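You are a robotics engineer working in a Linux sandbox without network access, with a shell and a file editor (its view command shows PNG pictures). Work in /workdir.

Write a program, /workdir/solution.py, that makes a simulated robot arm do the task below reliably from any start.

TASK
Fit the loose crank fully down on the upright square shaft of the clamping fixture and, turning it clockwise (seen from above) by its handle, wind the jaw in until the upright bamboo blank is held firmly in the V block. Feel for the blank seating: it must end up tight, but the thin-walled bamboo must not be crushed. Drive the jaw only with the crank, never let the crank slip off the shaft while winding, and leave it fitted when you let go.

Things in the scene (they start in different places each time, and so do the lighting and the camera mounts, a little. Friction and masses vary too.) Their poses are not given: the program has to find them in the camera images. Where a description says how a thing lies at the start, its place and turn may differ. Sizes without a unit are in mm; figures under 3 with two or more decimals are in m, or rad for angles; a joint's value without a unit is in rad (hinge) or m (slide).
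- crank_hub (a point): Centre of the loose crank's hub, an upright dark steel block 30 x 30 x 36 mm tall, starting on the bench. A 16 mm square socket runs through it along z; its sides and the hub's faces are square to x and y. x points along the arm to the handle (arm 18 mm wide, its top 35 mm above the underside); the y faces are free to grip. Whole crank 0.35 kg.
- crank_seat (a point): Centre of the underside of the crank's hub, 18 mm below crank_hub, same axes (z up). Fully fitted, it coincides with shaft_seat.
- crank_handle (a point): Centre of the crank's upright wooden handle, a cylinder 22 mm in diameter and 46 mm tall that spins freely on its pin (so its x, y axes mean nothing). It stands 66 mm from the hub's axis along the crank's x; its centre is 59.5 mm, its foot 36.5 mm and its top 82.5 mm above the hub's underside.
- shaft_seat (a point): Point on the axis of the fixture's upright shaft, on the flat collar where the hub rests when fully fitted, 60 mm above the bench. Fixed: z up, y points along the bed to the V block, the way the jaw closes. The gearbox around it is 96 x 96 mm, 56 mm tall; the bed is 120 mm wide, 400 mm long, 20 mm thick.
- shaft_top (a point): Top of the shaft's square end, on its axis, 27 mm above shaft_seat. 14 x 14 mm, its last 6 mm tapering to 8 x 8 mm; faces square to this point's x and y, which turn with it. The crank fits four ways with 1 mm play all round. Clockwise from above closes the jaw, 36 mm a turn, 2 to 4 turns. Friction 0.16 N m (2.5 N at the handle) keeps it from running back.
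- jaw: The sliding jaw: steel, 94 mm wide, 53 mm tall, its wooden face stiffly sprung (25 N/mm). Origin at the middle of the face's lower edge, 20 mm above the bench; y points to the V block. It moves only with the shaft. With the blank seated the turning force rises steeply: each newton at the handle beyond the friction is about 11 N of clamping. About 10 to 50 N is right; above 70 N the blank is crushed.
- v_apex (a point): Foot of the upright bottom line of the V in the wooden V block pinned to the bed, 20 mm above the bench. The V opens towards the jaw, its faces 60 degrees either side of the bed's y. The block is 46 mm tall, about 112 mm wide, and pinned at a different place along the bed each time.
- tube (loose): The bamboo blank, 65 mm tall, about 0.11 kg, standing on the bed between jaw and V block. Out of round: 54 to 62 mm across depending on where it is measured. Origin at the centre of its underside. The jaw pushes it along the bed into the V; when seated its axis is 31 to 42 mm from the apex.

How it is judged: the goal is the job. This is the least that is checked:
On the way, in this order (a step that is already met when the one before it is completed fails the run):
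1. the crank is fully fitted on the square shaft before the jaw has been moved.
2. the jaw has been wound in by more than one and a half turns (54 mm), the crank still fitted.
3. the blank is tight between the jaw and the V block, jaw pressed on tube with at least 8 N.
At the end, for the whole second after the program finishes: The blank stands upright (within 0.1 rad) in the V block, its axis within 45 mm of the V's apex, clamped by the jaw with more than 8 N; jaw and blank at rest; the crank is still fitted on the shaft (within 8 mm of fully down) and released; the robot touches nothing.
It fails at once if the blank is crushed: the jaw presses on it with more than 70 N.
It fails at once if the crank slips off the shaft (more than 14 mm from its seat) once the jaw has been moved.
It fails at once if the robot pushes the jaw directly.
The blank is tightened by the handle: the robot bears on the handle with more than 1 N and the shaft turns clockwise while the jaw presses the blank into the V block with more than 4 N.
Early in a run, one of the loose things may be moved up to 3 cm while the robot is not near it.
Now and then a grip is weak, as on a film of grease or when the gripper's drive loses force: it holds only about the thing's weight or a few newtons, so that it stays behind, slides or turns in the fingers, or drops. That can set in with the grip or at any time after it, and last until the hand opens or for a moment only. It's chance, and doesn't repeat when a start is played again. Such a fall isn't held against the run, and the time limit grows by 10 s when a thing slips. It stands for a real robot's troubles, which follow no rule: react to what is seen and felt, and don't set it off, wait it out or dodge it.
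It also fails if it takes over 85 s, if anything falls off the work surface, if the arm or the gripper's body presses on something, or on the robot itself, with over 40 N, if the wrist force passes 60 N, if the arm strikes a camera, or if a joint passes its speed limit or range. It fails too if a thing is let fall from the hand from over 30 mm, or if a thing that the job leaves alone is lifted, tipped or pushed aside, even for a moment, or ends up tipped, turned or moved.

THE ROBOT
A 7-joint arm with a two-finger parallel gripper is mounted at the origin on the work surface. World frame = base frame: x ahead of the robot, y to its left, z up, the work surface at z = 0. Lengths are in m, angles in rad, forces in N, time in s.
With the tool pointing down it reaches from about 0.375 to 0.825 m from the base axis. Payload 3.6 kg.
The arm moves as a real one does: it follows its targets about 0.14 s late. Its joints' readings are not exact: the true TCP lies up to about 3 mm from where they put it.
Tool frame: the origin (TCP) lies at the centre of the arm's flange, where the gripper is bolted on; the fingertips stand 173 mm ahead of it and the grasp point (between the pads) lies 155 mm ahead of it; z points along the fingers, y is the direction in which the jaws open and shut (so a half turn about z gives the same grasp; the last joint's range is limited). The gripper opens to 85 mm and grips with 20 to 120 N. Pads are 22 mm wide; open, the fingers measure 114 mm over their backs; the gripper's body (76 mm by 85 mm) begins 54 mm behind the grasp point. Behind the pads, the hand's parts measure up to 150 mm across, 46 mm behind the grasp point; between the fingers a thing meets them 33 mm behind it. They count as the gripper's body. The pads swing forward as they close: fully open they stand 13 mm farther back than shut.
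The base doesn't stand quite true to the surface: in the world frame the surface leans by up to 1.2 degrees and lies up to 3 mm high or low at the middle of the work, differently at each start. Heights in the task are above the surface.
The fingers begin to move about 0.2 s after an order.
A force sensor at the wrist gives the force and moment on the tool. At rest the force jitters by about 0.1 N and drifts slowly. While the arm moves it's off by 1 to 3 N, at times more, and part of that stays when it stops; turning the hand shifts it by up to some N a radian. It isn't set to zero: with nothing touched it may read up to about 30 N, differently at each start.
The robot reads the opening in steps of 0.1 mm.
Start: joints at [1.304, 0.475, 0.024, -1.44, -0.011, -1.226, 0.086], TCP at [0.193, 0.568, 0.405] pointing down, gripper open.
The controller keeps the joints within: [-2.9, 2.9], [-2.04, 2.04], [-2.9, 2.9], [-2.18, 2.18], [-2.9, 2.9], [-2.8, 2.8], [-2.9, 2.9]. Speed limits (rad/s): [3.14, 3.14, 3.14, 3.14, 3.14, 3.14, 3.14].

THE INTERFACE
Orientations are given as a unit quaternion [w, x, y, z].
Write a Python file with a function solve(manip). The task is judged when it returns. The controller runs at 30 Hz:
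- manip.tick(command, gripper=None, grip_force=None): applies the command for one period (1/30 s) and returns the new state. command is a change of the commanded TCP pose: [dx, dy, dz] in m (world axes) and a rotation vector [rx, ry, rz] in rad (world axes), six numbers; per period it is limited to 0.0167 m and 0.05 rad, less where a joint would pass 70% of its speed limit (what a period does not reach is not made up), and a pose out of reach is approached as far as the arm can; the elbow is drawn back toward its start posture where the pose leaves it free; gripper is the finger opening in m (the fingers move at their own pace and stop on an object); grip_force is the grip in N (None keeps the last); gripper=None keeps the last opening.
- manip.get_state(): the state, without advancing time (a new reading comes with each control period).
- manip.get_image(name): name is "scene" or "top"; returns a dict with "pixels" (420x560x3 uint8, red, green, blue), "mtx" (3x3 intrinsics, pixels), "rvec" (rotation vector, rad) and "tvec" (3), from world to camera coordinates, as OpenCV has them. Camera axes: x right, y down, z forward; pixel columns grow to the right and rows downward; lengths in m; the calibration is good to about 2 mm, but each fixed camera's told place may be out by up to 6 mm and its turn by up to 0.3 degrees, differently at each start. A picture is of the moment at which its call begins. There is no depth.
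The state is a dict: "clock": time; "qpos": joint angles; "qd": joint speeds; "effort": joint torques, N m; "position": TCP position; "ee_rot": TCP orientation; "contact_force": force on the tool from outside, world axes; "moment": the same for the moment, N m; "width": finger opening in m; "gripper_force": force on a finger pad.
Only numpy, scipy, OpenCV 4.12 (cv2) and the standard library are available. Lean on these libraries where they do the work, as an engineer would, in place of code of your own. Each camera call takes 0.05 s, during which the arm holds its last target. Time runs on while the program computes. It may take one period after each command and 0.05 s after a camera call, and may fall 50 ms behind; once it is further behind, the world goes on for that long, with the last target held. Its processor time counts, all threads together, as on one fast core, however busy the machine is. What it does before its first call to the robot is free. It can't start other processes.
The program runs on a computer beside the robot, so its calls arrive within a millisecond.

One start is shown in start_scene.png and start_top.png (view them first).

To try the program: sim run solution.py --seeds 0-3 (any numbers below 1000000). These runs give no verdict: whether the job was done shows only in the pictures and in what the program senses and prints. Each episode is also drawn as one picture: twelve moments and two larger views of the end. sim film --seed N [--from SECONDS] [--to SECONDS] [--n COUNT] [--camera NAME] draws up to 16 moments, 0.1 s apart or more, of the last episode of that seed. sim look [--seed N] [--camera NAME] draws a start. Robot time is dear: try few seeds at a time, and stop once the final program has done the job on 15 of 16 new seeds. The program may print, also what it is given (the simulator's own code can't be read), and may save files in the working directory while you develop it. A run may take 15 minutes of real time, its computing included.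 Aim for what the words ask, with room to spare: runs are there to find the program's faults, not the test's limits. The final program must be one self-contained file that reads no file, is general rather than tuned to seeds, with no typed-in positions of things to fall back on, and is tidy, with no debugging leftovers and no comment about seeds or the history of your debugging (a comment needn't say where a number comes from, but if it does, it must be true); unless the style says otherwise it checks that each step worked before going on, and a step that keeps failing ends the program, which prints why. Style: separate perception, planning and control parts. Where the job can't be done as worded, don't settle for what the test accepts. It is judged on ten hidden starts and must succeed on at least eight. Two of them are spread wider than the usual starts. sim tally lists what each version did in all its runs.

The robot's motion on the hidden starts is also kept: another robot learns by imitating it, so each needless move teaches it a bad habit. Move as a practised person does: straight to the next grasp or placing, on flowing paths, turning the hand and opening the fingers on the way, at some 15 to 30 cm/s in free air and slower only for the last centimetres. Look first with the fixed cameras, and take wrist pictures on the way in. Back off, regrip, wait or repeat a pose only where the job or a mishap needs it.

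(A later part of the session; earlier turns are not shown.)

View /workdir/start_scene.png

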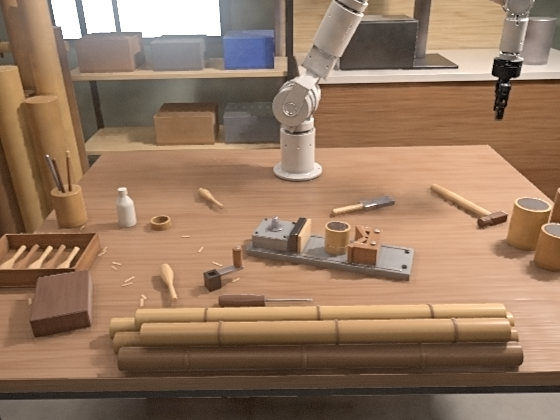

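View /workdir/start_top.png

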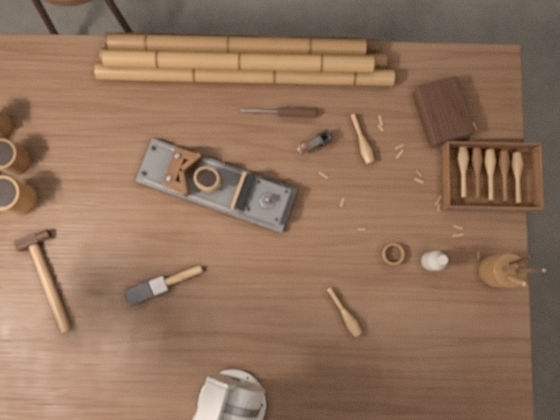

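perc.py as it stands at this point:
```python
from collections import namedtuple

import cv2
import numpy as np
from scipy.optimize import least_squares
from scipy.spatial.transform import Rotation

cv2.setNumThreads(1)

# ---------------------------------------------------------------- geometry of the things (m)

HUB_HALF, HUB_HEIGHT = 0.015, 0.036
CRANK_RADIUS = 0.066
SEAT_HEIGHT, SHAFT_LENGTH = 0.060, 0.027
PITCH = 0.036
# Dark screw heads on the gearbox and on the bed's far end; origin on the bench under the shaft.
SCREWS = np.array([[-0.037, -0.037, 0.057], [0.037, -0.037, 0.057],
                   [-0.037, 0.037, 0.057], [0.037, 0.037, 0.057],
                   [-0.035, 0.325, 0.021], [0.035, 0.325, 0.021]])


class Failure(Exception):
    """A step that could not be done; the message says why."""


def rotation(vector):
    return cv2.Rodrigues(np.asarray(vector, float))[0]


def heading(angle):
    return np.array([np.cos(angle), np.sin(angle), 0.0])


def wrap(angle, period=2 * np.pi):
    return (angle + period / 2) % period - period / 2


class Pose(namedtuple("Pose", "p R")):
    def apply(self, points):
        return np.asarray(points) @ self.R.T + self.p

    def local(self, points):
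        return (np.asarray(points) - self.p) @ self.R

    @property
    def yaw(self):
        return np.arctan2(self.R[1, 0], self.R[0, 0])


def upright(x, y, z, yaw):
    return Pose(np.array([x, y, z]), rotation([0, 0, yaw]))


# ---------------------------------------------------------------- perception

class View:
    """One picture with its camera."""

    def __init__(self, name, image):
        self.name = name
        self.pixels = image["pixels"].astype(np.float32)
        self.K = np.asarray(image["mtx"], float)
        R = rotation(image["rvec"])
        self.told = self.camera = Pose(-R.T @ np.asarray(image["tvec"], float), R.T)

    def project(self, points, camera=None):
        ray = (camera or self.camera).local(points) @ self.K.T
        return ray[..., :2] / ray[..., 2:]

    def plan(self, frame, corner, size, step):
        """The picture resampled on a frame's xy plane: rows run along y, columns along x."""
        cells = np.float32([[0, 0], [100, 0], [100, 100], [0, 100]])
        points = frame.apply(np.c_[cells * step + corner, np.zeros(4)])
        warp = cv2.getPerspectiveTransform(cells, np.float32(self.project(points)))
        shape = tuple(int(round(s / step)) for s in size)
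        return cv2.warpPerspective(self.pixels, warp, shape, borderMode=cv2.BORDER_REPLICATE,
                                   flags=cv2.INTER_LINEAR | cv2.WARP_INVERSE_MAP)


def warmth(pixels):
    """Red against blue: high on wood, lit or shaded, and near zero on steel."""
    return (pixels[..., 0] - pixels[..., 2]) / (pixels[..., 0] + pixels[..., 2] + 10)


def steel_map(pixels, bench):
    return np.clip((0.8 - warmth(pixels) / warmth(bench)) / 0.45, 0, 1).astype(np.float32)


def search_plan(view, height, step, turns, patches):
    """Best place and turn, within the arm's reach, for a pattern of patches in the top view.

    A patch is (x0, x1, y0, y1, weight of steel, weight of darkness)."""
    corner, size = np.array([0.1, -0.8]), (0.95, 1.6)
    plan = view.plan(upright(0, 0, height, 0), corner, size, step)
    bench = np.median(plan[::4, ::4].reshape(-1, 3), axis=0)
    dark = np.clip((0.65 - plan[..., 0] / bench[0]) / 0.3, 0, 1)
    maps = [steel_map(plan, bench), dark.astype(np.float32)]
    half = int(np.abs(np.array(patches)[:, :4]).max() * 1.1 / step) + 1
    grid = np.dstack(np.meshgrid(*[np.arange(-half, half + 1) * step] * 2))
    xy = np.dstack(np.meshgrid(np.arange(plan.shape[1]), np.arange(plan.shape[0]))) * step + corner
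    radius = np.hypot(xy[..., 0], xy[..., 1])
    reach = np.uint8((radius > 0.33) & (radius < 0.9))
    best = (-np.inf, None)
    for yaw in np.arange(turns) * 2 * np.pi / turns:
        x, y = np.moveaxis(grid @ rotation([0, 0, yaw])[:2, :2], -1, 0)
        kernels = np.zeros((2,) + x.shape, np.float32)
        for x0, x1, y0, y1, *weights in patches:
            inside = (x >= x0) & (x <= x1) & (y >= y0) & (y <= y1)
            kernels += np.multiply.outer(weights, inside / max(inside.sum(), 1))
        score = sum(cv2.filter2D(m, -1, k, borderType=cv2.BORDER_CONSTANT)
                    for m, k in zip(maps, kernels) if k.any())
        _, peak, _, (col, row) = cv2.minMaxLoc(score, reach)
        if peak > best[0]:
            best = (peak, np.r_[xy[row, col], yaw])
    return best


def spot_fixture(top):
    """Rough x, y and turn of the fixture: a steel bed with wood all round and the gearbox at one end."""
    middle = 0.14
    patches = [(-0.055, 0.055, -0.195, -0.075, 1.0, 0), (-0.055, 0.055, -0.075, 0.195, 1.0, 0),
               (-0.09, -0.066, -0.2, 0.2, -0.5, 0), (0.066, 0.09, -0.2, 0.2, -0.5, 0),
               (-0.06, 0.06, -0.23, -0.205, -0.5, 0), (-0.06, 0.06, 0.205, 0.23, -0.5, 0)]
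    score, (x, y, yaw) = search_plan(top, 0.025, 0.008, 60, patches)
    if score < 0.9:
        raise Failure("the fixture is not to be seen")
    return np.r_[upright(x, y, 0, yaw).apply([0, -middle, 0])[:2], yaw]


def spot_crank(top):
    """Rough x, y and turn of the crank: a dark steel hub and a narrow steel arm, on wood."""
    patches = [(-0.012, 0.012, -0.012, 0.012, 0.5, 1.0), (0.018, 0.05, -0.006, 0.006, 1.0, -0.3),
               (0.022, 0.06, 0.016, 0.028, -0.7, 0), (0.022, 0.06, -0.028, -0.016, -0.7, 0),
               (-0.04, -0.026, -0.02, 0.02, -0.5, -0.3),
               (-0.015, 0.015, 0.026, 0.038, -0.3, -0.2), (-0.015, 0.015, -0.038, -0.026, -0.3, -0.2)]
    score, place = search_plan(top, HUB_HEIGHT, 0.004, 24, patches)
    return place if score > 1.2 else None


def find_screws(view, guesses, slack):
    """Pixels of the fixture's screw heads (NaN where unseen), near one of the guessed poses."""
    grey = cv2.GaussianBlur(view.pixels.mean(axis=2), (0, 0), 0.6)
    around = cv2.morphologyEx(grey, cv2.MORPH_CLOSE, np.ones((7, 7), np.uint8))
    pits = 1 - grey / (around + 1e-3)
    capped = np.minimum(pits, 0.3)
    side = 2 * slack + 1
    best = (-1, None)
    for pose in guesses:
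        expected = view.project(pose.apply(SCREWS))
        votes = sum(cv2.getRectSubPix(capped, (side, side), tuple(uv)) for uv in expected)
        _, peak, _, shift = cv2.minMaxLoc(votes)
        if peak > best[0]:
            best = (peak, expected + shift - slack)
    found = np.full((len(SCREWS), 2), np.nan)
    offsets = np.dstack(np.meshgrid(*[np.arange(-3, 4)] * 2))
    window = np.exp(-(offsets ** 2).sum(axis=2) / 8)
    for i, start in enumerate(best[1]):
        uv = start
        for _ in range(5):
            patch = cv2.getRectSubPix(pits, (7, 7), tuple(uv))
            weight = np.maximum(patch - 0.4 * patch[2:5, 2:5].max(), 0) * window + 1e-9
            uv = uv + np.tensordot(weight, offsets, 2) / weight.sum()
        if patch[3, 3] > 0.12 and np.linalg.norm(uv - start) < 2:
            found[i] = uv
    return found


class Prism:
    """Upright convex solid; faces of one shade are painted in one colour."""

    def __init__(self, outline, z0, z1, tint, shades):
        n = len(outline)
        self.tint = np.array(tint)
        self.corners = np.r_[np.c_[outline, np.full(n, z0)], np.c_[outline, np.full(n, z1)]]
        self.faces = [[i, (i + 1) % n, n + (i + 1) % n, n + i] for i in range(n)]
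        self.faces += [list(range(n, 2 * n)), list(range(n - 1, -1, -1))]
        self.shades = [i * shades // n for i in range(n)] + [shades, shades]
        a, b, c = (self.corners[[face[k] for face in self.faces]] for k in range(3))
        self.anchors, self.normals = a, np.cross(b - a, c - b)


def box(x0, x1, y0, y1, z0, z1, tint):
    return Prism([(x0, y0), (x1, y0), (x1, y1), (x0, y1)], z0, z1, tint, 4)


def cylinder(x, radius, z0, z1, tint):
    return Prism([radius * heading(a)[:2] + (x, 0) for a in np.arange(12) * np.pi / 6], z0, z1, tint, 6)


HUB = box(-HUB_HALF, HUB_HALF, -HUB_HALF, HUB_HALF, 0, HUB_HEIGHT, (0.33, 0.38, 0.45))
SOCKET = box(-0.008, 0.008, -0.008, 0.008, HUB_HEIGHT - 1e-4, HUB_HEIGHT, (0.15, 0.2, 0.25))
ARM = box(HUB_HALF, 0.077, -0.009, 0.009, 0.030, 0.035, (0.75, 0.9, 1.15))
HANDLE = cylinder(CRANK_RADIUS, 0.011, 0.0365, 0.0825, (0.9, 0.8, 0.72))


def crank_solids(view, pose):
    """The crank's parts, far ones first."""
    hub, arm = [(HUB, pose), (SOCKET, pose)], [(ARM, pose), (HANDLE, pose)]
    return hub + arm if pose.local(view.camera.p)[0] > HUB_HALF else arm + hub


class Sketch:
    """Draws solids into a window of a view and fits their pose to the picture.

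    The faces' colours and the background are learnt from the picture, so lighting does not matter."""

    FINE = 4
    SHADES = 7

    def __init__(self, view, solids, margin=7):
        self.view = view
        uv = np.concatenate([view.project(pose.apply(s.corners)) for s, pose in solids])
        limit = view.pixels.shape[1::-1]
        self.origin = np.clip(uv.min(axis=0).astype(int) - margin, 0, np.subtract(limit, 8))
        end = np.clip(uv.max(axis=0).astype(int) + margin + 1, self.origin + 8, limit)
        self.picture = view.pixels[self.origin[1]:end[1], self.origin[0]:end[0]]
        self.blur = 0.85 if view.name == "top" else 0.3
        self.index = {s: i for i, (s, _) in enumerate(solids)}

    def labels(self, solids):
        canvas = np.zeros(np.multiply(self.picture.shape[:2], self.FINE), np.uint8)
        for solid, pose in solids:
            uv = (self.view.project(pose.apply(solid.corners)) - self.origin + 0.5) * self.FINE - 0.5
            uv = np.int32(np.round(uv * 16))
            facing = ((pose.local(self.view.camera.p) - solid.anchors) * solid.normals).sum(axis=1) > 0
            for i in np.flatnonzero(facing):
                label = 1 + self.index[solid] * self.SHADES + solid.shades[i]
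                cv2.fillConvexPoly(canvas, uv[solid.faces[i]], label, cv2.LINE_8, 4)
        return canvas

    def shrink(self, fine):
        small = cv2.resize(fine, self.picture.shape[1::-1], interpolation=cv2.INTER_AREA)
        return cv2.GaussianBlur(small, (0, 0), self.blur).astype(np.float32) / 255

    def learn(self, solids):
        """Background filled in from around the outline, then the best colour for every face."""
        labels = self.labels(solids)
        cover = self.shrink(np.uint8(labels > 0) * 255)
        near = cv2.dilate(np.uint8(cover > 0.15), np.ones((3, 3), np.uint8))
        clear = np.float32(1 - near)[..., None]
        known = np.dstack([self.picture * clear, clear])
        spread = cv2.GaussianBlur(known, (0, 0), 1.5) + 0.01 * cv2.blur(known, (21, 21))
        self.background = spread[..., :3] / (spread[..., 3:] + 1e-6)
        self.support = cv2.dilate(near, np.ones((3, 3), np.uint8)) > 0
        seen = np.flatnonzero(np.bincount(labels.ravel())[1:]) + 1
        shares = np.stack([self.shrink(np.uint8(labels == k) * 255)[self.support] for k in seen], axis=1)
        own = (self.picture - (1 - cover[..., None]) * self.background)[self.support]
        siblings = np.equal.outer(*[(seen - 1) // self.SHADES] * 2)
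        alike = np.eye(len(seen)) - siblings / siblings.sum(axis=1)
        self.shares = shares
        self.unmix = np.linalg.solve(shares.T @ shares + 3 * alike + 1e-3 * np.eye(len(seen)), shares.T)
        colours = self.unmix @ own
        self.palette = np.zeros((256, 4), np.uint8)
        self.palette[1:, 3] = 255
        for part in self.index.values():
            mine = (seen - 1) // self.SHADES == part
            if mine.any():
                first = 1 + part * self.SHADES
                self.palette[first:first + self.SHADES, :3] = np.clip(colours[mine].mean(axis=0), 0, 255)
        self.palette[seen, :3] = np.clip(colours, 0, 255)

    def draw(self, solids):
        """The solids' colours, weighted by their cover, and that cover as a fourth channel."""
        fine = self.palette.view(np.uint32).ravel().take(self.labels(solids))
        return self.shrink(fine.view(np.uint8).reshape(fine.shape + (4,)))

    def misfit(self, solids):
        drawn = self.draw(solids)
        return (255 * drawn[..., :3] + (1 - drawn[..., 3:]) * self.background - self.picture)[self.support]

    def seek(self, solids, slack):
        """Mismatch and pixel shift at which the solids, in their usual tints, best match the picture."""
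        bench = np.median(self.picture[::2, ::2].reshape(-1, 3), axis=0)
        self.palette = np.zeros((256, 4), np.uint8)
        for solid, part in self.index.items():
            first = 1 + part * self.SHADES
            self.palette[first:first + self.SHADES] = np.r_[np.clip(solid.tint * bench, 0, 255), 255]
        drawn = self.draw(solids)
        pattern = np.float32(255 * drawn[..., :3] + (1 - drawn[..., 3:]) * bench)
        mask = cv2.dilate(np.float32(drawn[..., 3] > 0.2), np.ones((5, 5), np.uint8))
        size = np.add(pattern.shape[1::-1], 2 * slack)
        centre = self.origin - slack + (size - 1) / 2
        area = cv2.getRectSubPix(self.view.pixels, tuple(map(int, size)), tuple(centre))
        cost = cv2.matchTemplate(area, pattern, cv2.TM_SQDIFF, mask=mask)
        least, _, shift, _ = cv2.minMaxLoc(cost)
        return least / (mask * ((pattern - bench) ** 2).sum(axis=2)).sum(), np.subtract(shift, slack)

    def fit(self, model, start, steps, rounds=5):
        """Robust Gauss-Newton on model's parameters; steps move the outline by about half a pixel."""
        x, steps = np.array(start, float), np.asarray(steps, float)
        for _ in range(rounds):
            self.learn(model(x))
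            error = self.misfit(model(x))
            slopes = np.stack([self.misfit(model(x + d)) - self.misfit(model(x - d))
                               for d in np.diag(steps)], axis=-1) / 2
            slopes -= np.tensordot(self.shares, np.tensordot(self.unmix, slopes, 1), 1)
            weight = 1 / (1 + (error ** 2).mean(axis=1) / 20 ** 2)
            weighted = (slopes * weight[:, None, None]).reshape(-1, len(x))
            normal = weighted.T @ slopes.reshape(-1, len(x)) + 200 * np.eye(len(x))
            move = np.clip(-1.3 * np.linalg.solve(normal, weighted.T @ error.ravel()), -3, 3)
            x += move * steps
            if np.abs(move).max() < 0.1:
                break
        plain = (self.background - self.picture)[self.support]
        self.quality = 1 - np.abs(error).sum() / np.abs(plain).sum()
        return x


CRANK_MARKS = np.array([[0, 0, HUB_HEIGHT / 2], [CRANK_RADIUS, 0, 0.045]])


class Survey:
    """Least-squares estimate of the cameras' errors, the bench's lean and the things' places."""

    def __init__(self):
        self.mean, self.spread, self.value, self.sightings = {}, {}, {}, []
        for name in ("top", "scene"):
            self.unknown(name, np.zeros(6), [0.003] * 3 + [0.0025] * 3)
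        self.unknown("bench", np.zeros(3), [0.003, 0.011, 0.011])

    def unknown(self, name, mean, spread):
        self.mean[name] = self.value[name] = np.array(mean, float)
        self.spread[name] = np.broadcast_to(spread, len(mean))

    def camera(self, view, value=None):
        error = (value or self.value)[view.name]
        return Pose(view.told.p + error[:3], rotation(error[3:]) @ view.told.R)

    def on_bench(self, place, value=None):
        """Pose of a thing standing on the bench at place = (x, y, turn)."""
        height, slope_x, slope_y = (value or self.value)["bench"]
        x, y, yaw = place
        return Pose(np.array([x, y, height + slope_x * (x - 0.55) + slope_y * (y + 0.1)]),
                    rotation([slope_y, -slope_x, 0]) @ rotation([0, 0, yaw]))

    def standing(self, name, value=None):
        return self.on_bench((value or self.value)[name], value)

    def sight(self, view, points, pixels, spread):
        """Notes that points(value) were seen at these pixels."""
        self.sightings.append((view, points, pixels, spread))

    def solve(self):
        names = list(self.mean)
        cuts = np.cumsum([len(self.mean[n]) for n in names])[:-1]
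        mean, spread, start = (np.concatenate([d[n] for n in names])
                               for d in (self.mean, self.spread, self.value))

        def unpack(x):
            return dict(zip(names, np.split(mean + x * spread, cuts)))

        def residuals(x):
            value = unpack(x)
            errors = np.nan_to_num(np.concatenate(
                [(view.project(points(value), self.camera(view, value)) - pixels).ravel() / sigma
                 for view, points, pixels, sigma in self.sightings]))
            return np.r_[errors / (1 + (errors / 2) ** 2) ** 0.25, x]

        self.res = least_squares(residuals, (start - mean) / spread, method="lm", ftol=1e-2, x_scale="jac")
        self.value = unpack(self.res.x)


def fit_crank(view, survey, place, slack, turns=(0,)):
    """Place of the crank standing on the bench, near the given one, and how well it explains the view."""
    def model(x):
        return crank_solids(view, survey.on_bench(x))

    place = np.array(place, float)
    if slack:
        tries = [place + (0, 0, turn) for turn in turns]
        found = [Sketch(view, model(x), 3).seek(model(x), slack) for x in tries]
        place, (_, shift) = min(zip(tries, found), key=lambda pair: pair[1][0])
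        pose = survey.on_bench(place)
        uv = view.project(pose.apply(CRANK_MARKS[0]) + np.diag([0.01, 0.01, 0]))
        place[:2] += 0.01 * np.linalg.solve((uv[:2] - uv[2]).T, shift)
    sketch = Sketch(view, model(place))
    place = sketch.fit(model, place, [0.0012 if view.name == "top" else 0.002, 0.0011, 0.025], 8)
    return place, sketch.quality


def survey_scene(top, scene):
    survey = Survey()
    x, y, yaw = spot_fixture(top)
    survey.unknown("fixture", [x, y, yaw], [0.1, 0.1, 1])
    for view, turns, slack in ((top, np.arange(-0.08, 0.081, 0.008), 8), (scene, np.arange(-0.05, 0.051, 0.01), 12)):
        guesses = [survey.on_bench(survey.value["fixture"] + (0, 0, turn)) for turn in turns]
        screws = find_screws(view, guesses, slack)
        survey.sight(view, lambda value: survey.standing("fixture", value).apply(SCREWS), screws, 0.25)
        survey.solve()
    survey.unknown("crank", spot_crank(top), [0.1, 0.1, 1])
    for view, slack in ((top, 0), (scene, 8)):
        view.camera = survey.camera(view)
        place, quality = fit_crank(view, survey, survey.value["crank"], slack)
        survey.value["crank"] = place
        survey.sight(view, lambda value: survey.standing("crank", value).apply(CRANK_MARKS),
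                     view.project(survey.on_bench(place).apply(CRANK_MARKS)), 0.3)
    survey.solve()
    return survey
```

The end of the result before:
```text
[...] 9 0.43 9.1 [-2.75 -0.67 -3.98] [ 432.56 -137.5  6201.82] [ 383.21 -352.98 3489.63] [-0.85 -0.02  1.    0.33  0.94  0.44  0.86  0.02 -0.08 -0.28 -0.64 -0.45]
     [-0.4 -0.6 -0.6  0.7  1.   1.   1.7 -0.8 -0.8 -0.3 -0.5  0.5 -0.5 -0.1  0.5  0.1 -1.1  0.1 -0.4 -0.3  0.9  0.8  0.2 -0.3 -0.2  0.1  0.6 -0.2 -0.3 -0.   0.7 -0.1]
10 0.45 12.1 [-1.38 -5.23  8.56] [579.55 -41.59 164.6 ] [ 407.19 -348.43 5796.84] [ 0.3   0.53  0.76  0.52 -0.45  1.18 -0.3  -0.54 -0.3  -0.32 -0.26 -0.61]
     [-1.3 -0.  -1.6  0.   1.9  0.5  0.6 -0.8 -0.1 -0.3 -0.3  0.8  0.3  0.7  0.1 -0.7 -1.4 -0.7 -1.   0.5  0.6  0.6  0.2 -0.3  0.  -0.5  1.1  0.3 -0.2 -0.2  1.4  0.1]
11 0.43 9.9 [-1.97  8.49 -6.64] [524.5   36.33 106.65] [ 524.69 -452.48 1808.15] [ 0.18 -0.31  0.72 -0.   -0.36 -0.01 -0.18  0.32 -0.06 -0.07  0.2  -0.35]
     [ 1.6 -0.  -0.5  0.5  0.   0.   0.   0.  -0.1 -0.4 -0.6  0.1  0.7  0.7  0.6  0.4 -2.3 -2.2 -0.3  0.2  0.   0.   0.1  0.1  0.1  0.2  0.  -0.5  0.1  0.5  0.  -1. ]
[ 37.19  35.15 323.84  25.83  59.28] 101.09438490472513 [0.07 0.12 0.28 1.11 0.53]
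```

```bash
cd /workdir; sed -i 's/0.325, 0.021/0.324, 0.023/g; s/0\.057\]/0.058]/g' perc.py
cat > log.py <<'E'

import pickle as _pk, hashlib as _hl
class _Rec:
    def __init__(s,m): s.m=m; s.T=[]; s.I=[]; s.N=[]
    def tick(s,c,gripper=None,grip_force=None):
        st=s.m.tick(c,gripper=gripper,grip_force=grip_force); s.T.append((np.array(c),gripper,st)); return st
    def get_state(s): return s.m.get_state()
    def get_image(s,n):
        st=s.m.get_state(); im=s.m.get_image(n); s.I.append((n,st,im)); return im
_solve=solve
def solve(manip):
    r=_Rec(manip)
    try: _solve(r)
    finally:
        for n in ('top','scene'): r.get_image(n)
        n=_hl.md5(np.array(r.I[0][2]['tvec']).tobytes()).hexdigest()[:6]
        _pk.dump((r.T,r.I),open(f'/workdir/data/run_{n}.pkl','wb')); print('log',n)
E
cat > exp1.py <<'E'
DT=1/30
def down(yaw): return rotation([0,0,yaw])@np.diag([1.,-1,-1])
class Arm:
    def __init__(s,m):
        s.m=m; s.read(m.get_state()); s.cp=s.st['position'].copy(); s.cR=s.R.copy(); s.ref=s.p.copy(); s.yaw=np.arctan2(s.R[1,0],s.R[0,0])
    def read(s,st):
        s.st=st; s.R=Rotation.from_quat(st['ee_rot'],scalar_first=True).as_matrix(); s.p=st['position']+.155*s.R[:,2]; s.f=st['contact_force']
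    def step(s,p,yaw,g=None,gf=None):
        R=down(yaw); t=p-.155*R[:,2]
        s.read(s.m.tick(np.r_[t-s.cp,Rotation.from_matrix(R@s.cR.T).as_rotvec()],gripper=g,grip_force=gf)); s.cp=t;s.cR=R;s.ref=np.array(p);s.yaw=yaw
    def move(s,pts,yaw,T,g=None):
        from scipy.interpolate import BPoly
        b=BPoly(np.array([s.ref]+pts)[:,None,:],[0,1]);y0=s.yaw;n=int(T*30)
        for i in range(1,n+1):
            u=i/n;u=u*u*(3-2*u);s.step(b(u),y0+(yaw-y0)*u,g)
    def hold(s,T,g=None,gf=None):
        for i in range(int(T*30)): s.step(s.ref,s.yaw,g,gf)
def solve(m):
    top,sc=View('top',m.get_image('top')),View('scene',m.get_image('scene'))
    v=survey_scene(top,sc);a=Arm(m);c=v.standing('crank');f=v.standing('fixture');print(v.value,a.st['clock'])
    yaw=c.yaw+wrap(0.7-c.yaw)-wrap(0.7-c.yaw,np.pi); yaw=0.7+wrap(yaw-0.7)
    g=c.p+[0,0,.026]
    a.move([np.array([.6,.3,.2]),g+[0,.15,.13],g+[0,0,.12]],yaw,4,.056)
    m.get_image('scene');a.hold(.4);m.get_image('scene');m.get_image('top')
    a.move([g],yaw,1);a.hold(.3);m.get_image('scene');a.hold(1,0.,60);m.get_image('scene')
    h=f.apply([0,0,.087+.026+.012])
    y2=yaw+wrap(f.yaw+np.pi/2-c.yaw)
    a.move([g+[0,0,.14],h+[0,0,.04],h],y2,2.2);m.get_image('scene');a.hold(.5);m.get_image('scene');m.get_image('top')
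    f0=a.f.copy()
    for i in range(150):
        a.step(a.ref-[0,0,.0004],y2)
        if a.f[2]-f0[2]>10:break
    a.hold(.5);m.get_image('scene');print(a.p-f.p,a.f-f0)
    a.move([a.ref+[0,0,.04]],y2,.8)
    # free-air circle for the dynamics
    a.move([a.ref+[0.066,0,.04]],y2,.8);o=a.ref-[.066,0,0];th=0;w=0
    for i in range(330):
        w+=np.clip((2.3 if i<170 else .7)-w,-.1,.1);th-=w/30;a.step(o+.066*heading(th),y2)
    a.hold(1)
E
cat perc.py exp1.py log.py > dev.py; sim run dev.py --seeds 0-1
```

```text
seed 0: ran (27.07 s, 0.42 s of it while the program computed)
  peaks (forces smoothed over 0.04 s; joint_speed as a share of its limit): {'wrist_N': 24.53, 'joint_speed': 0.33}
  printed:
    {'top': array([-0.00129548, -0.00016636,  0.00084757,  0.00026066,  0.00103629,
            0.00118292]), 'scene': array([ 0.00129257,  0.00019812, -0.00403173, -0.00089517, -0.00357192,
           -0.00133056]), 'bench': array([ 0.00318391, -0.00204032,  0.01181216]), 'fixture': array([ 0.4854615 , -0.05244739,  5.93502859]), 'crank': array([ 0.56381974, -0.34255127,  1.82842082])} 0.5167
    [ 0.00292125 -0.00167854  0.11635165] [-5.26252876  2.12603833 26.09651241]
    log 306813
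seed 1: ran (28.04 s, 0.46 s of it while the program computed)
  peaks (forces smoothed over 0.04 s; joint_speed as a share of its limit): {'wrist_N': 51.54, 'joint_speed': 0.27}
  printed:
    {'top': array([ 0.00292915, -0.00224531, -0.00035397, -0.00266392, -0.00322054,
           -0.00073779]), 'scene': array([-0.00292773,  0.00225255,  0.00145094,  0.00128366,  0.00193894,
           -0.00129668]), 'bench': array([-0.00109708, -0.0139142 ,  0.00156938]), 'fixture': array([0.5803557 , 0.00831463, 0.03753242]), 'crank': array([ 0.47537581, -0.42233785,  0.53414032])} 0.5583
    [0.00732454 0.00013462 0.10357259] [-1.84224784  1.51677727 21.03211428]
    log 7f53a3
seed 0 drawn, picture: /workdir/pics/film_14_0.png
seed 1 drawn, picture: /workdir/pics/film_14_1.png
2 run
```

View /workdir/pics/film_14_1.png

```bash
cd /workdir; cp data/run_306813.pkl data/e0.pkl; cp data/run_7f53a3.pkl data/e1.pkl; python3 -c "import matplotlib" ; cat > pl.py <<'E'
import pickle,sys,numpy as np,cv2
from scipy.spatial.transform import Rotation as Ro
def load(f):
    T,I=pickle.load(open(f,'rb'))
    g=lambda k:np.array([t[2][k] for t in T])
    D={k:g(k) for k in T[0][2]};D['R']=Ro.from_quat(D['ee_rot'],scalar_first=True).as_matrix()
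    D['p']=D['position']+.155*D['R'][:,:,2];D['c']=np.array([t[0] for t in T]);D['t']=D['clock'];D['f']=D['contact_force']
    D['cp']=I[0][1]['position']+np.cumsum(D['c'][:,:3],0)
    return D,I
def plot(t,panels,out='z.png',W=1600,H=220):
    ims=[]
    for name,y in panels:
        y=np.array(y,float).reshape(len(t),-1);im=np.full((H,W,3),255,np.uint8);lo,hi=np.nanmin(y),np.nanmax(y)+1e-9
        X=lambda x:60+(x-t[0])/(t[-1]-t[0])*(W-70);Y=lambda v:H-15-(v-lo)/(hi-lo)*(H-30)
        def ticks(a,b,n):
            s=10**np.floor(np.log10((b-a)/n));s*=[k for k in(1,2,5,10) if (b-a)/s/k<=n][0];return np.arange(np.ceil(a/s)*s,b,s)
        for v in ticks(lo,hi,8): cv2.line(im,(60,int(Y(v))),(W,int(Y(v))),(225,)*3);cv2.putText(im,'%.4g'%v,(2,int(Y(v))+4),0,.4,(0,0,0))
        for v in ticks(t[0],t[-1],30): cv2.line(im,(int(X(v)),0),(int(X(v)),H),(225,)*3);cv2.putText(im,'%.4g'%v,(int(X(v))-8,H-2),0,.4,(0,0,0))
        for k in range(y.shape[1]): cv2.polylines(im,[np.int32(np.c_[X(t),Y(y[:,k])]*16)],False,[(0,0,220),(0,150,0),(220,0,0),(0,0,0),(200,0,200),(0,180,220),(200,200,0)][k],1,cv2.LINE_AA,4)
        cv2.putText(im,name,(70,14),0,.5,(0,0,0));ims.append(im)
    cv2.imwrite(out,np.vstack(ims))
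if __name__=='__main__':
    D,I=load(sys.argv[1]);t=D['t'];k=(t>float(sys.argv[2]))&(t<float(sys.argv[3]))
    lag=np.stack([np.interp(t-.14,t,D['cp'][:,i]) for i in range(3)],1)
    plot(t[k],[('p',(D['p']-D['p'][k][0])[k]*1e3),('err vs lagged cmd',(D['position']-lag)[k]*1e3),('tilt mm',D['R'][k,:2,2]*155),('f',(D['f']-D['f'][k][0])[k].clip(-12,12)),('m',(D['moment']-D['moment'][k][0])[k].clip(-1,1)),('w,gf',np.c_[D['width']*1e3,D['gripper_force']][k])],sys.argv[4])
E
python3 pl.py data/e0.pkl 0 30 z.png;python3 pl.py data/e1.pkl 0 30 z2.png
```

View /workdir/z.png

View /workdir/z2.png

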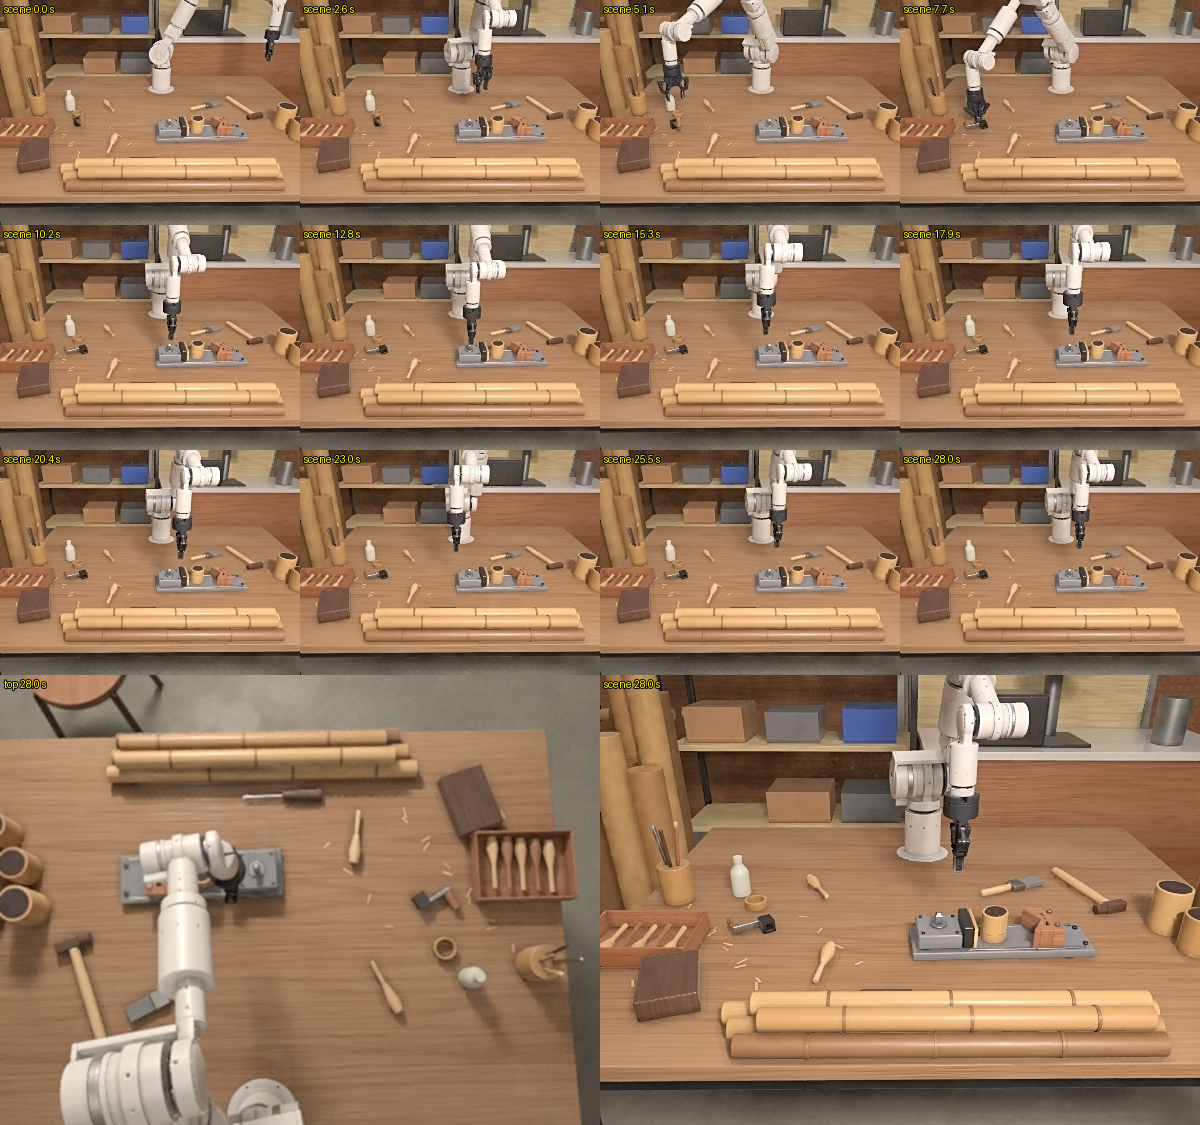

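```text
Traceback (most recent call last):
  File "<string>", line 1, in <module>
    import matplotlib
ModuleNotFoundError: No module named 'matplotlib'
```

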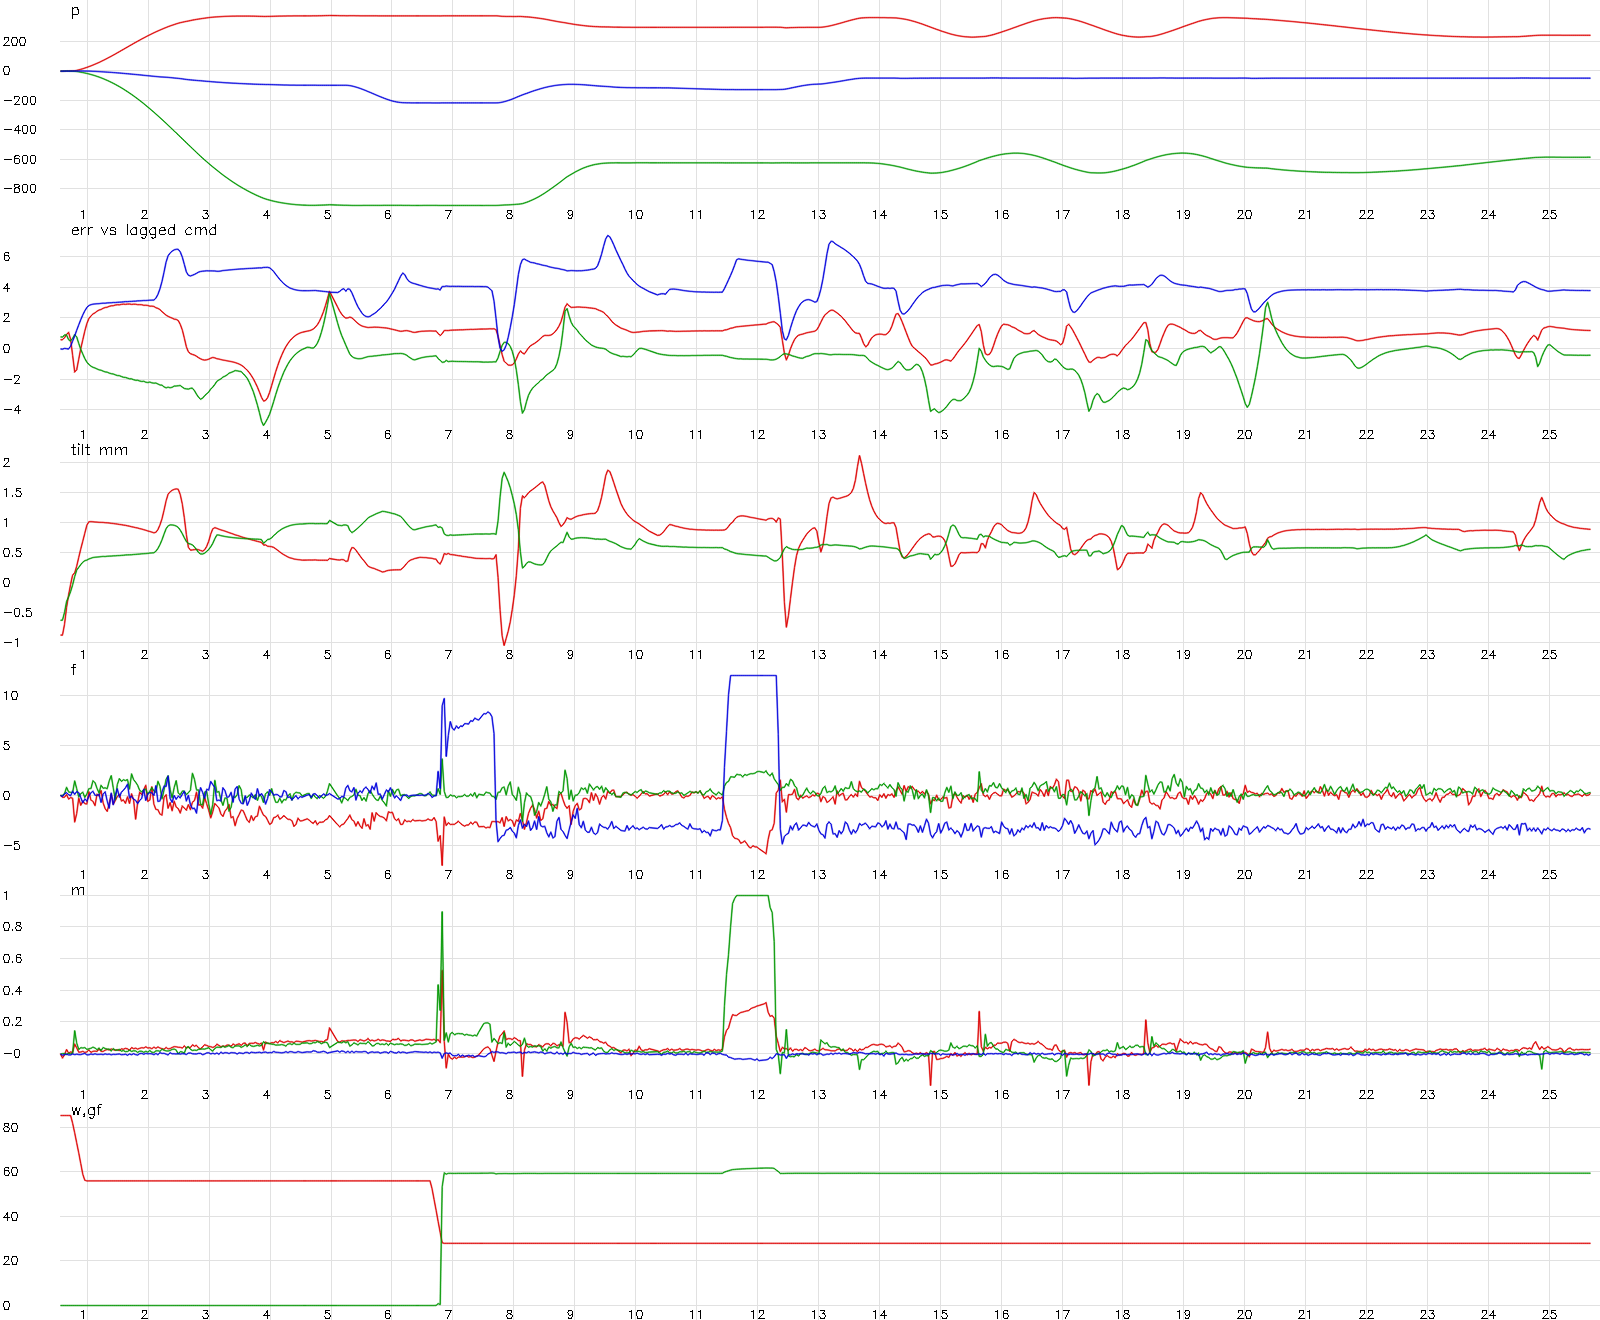

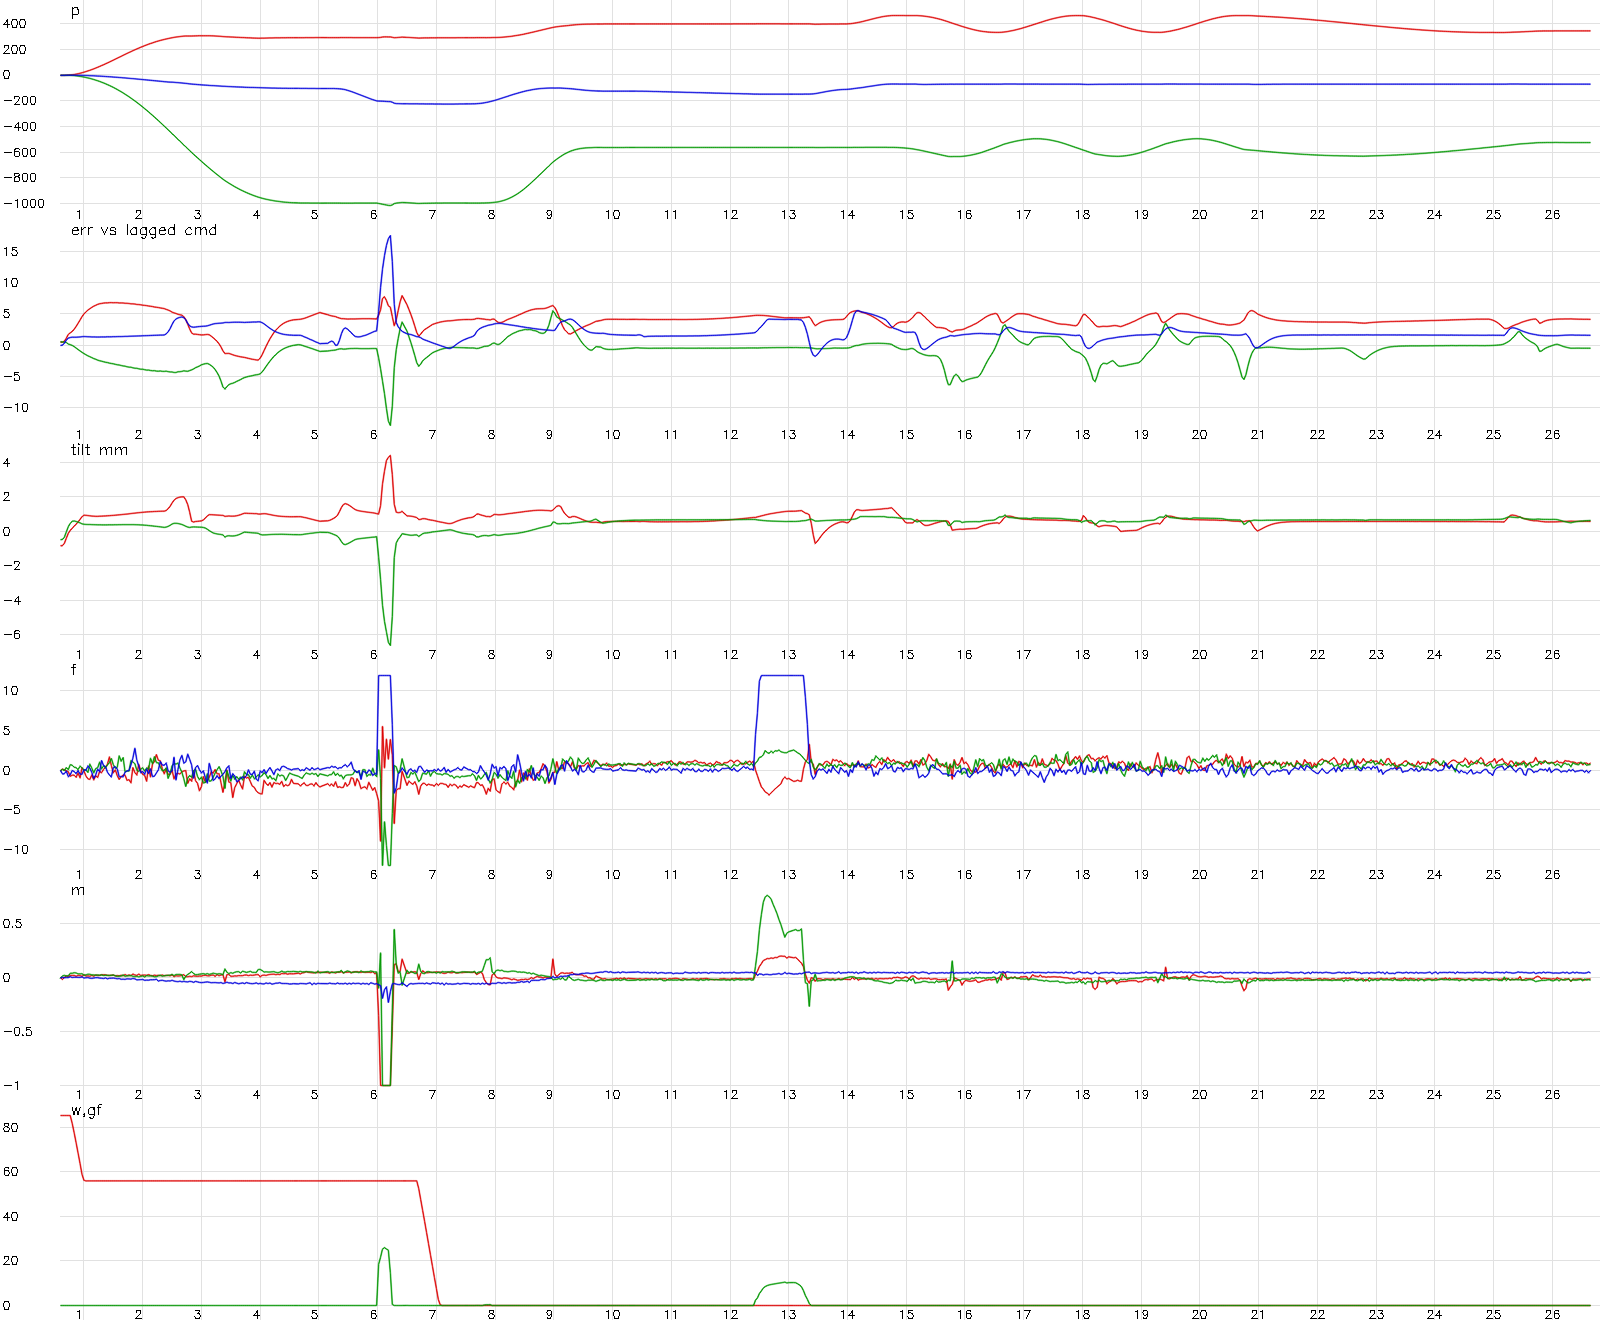

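```bash
cd /workdir; cat > t7.py <<'E'
from perc import *
from pl import load
rows=[]
for f in('data/e0.pkl','data/e1.pkl'):
    D,I=load(f);r=[]
    for n,st,im in I[2:-2]:
        if n!='scene':continue
        v=View(n,im);R=Rotation.from_quat(st['ee_rot'],scalar_first=True).as_matrix();p=st['position']+.155*R[:,2]
        u,w=v.project(p).astype(int)
        a=cv2.resize((v.pixels[w-80:w+70,u-45:u+55]/255)**.7*255,None,fx=4,fy=4,interpolation=cv2.INTER_CUBIC)
        for k in (0,.054,.155):
            x=(v.project(p-k*R[:,2])-[u-45,w-80]+.5)*4-.5;cv2.circle(a,tuple(int(t) for t in x),2,(255,0,0),-1)
        r.append(a)
    rows.append(r)
r=rows[0];q=rows[1]
cv2.imwrite('z.png',np.vstack([np.hstack([r[0],r[1],r[2],r[3]]),np.hstack([r[5],r[6],q[0],q[1]])])[...,::-1].clip(0,255).astype(np.uint8))
E
python3 t7.py
```

View /workdir/z.png

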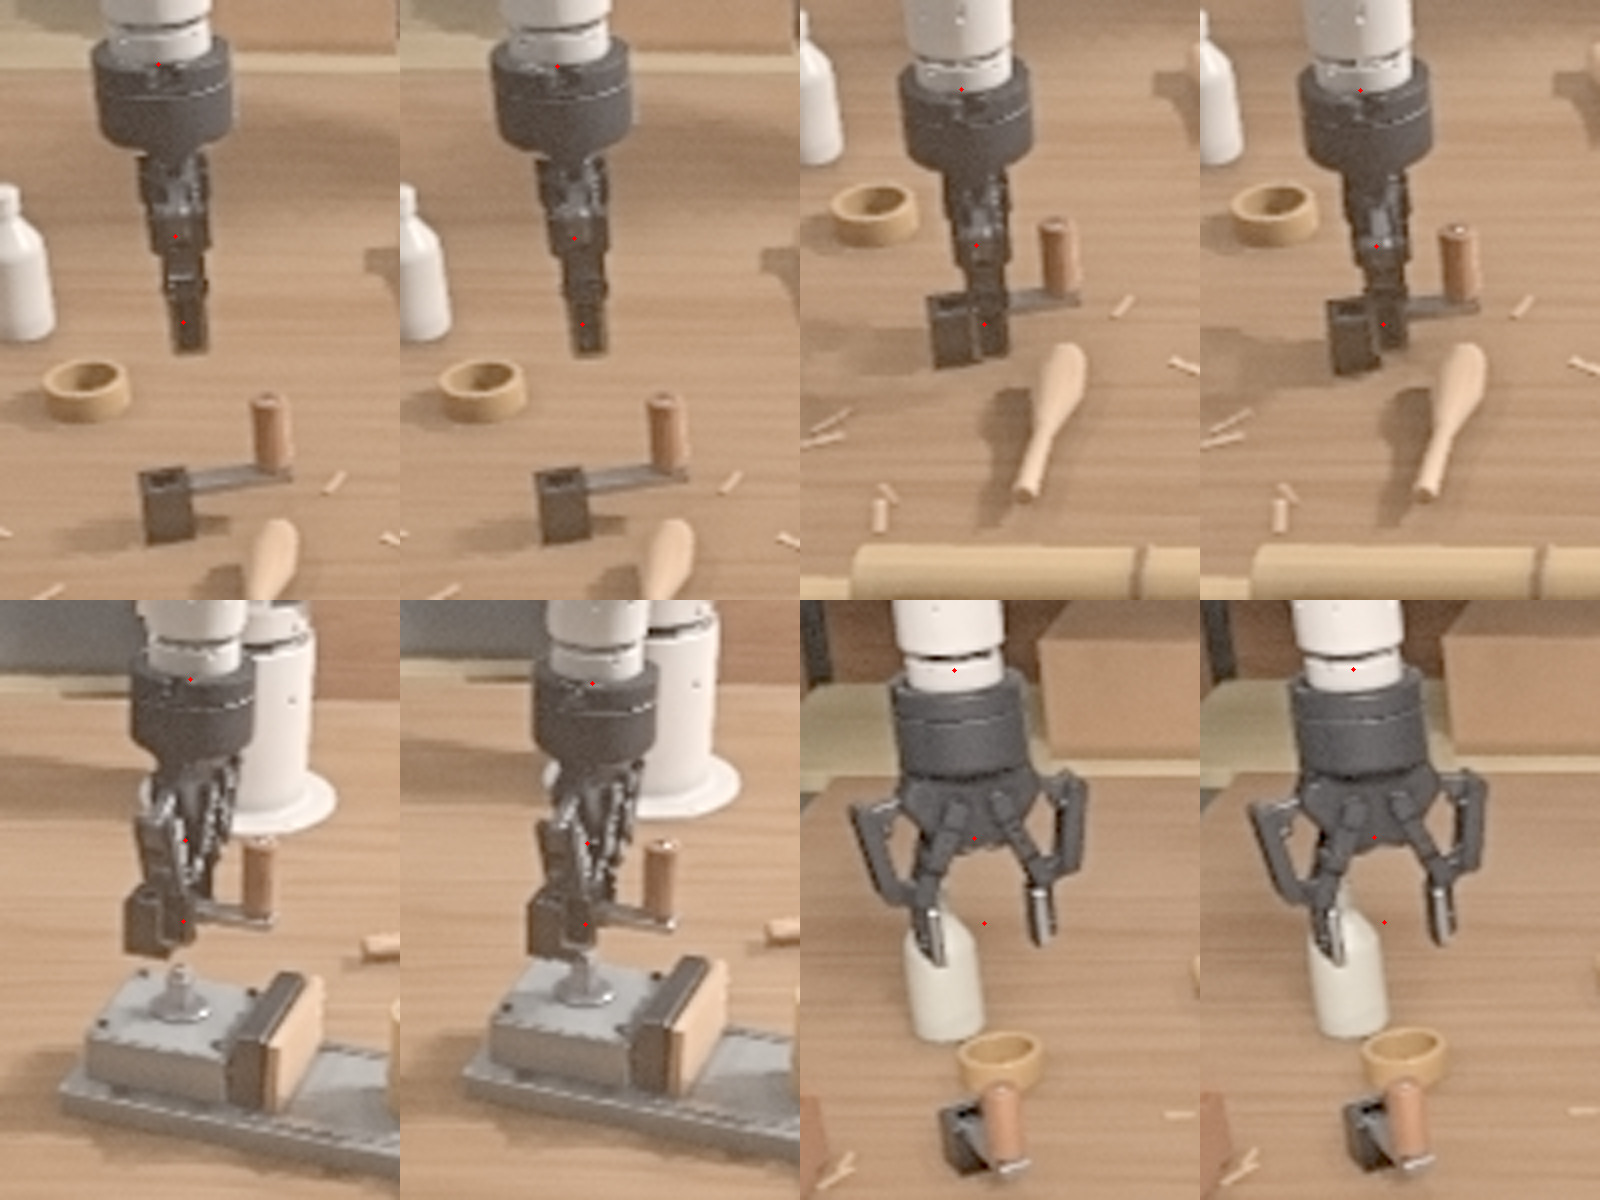

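```bash
cd /workdir; cat > t8.py <<'E'
from perc import *
from pl import load,plot
from scipy.signal import lfilter
np.set_printoptions(precision=2,suppress=True,linewidth=200)
for f in('data/e0.pkl','data/e1.pkl'):
    D,I=load(f);t=D['t'];k=t>14.5
    c=D['cp'];N=10
    X=np.stack([np.roll(c,i,0) for i in range(N)],-1)[k][:,:2];y=D['position'][k][:,:2]
    X=X-X.mean(0);y=y-y.mean(0);A=X.reshape(-1,N)
    w=np.linalg.solve(A.T@A+1e-4*np.eye(N),A.T@y.ravel());print(w,w.sum(),w@np.arange(N),np.std(A@w-y.ravel())*1e3)
    for d in (0,1,2,3,4):
      for a in (.2,.25,.3,.4,.5,.6,.8):
        e=lfilter([0]*d+[a],[1,a-1],c-c[0],axis=0)
        s=np.std((D['position']-e)[k],0)*1e3
        if s[0]<1.3:print(d,a,s)
    # body geometry
    for n,st,im in I[2:-2]:
        if n!='scene':continue
        v=View(n,im);R=Rotation.from_quat(st['ee_rot'],scalar_first=True).as_matrix();p=st['position']+.155*R[:,2]
        R=R@np.diag([1,-1,-1]);right,up=v.camera.R[:,0],-v.camera.R[:,1]
        P={}
        def mk(x):
            pose=Pose(p+x[0]*right+x[1]*up,R)
            new=[box(-.016,.016,-.038,.038,.06,.11,(.3,.4,.5)),cylinder(0,x[2],.152-x[3],.152,(.3,.4,.5)),cylinder(0,x[4],.152,.168,(1.2,1.6,2))]
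            for i,s in enumerate(new):
                if i in P:P[i].__dict__.update(s.__dict__)
                else:P[i]=s
            return [(P[i],pose) for i in range(3)]
        x=np.array([0,0,.0375,.048,.027]);sk=Sketch(v,mk(x));x=sk.fit(mk,x,[.001]*5,15);print(round(st['clock'],1),x*1e3,sk.quality)
        if st['clock']<6:
            dr=sk.draw(mk(x));syn=255*dr[...,:3]+(1-dr[...,3:])*sk.background
            cv2.imwrite('z.png',cv2.resize(np.hstack([sk.picture,syn]),None,fx=8,fy=8,interpolation=cv2.INTER_CUBIC)[...,::-1].clip(0,255).astype(np.uint8))
E
python3 t8.py
```

View /workdir/z.png

```text
[-0.15  0.02  0.15  0.23  0.28  0.29  0.25  0.16  0.01 -0.23] 0.9976811428715088 4.159623901357223 0.912834569035935
1 0.25 [1.28 2.25 0.38]
2 0.3 [1.12 1.75 0.38]
3 0.4 [1.3  1.53 0.38]
3 0.5 [0.64 1.53 0.38]
3 0.6 [1.16 2.03 0.38]
4 0.8 [0.75 1.23 0.38]
4.5 [ 1.36  0.73 35.73 33.57 30.79] 0.61024445
5.0 [ 1.45  0.67 35.75 33.69 34.05] 0.63664293
6.4 [ 2.35 -1.24 35.72 31.08 27.08] 0.7096735
7.4 [ 2.3  -0.53 35.69 32.05 27.46] 0.6926966
9.7 [ 1.66 -1.96 36.57 32.42 28.87] 0.63456535
10.2 [ 1.83 -0.32 36.4  37.73 31.51] 0.59813976
12.0 [ 1.09  0.43 36.62 41.97 30.17] 0.6084726
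[-0.21  0.04  0.19  0.27  0.3   0.28  0.22  0.13 -0.01 -0.21] 1.0018466320154036 4.099063111184771 1.1951171661869395
1 0.25 [1.02 2.76 0.76]
2 0.3 [0.86 2.44 0.77]
3 0.4 [1.12 2.29 0.76]
3 0.5 [0.55 1.96 0.68]
3 0.6 [1.17 2.18 0.64]
4 0.8 [0.69 1.84 0.69]
4.6 [ 0.18 -1.86 37.69 58.24 25.21] 0.6508697
5.0 [ 0.18 -2.01 37.4  57.59 25.07] 0.6551233
6.4 [ 0.16 -2.23 37.16 56.99 25.2 ] 0.66375786
7.5 [ 0.33 -2.41 37.34 56.82 24.94] 0.66337705
9.7 [ 0.8  -0.51 36.64 44.14 24.39] 0.71818495
10.3 [ 1.   -0.48 36.78 43.91 24.47] 0.72226536
13.0 [ 0.91 -0.56 36.72 43.8  24.94] 0.70192385
```

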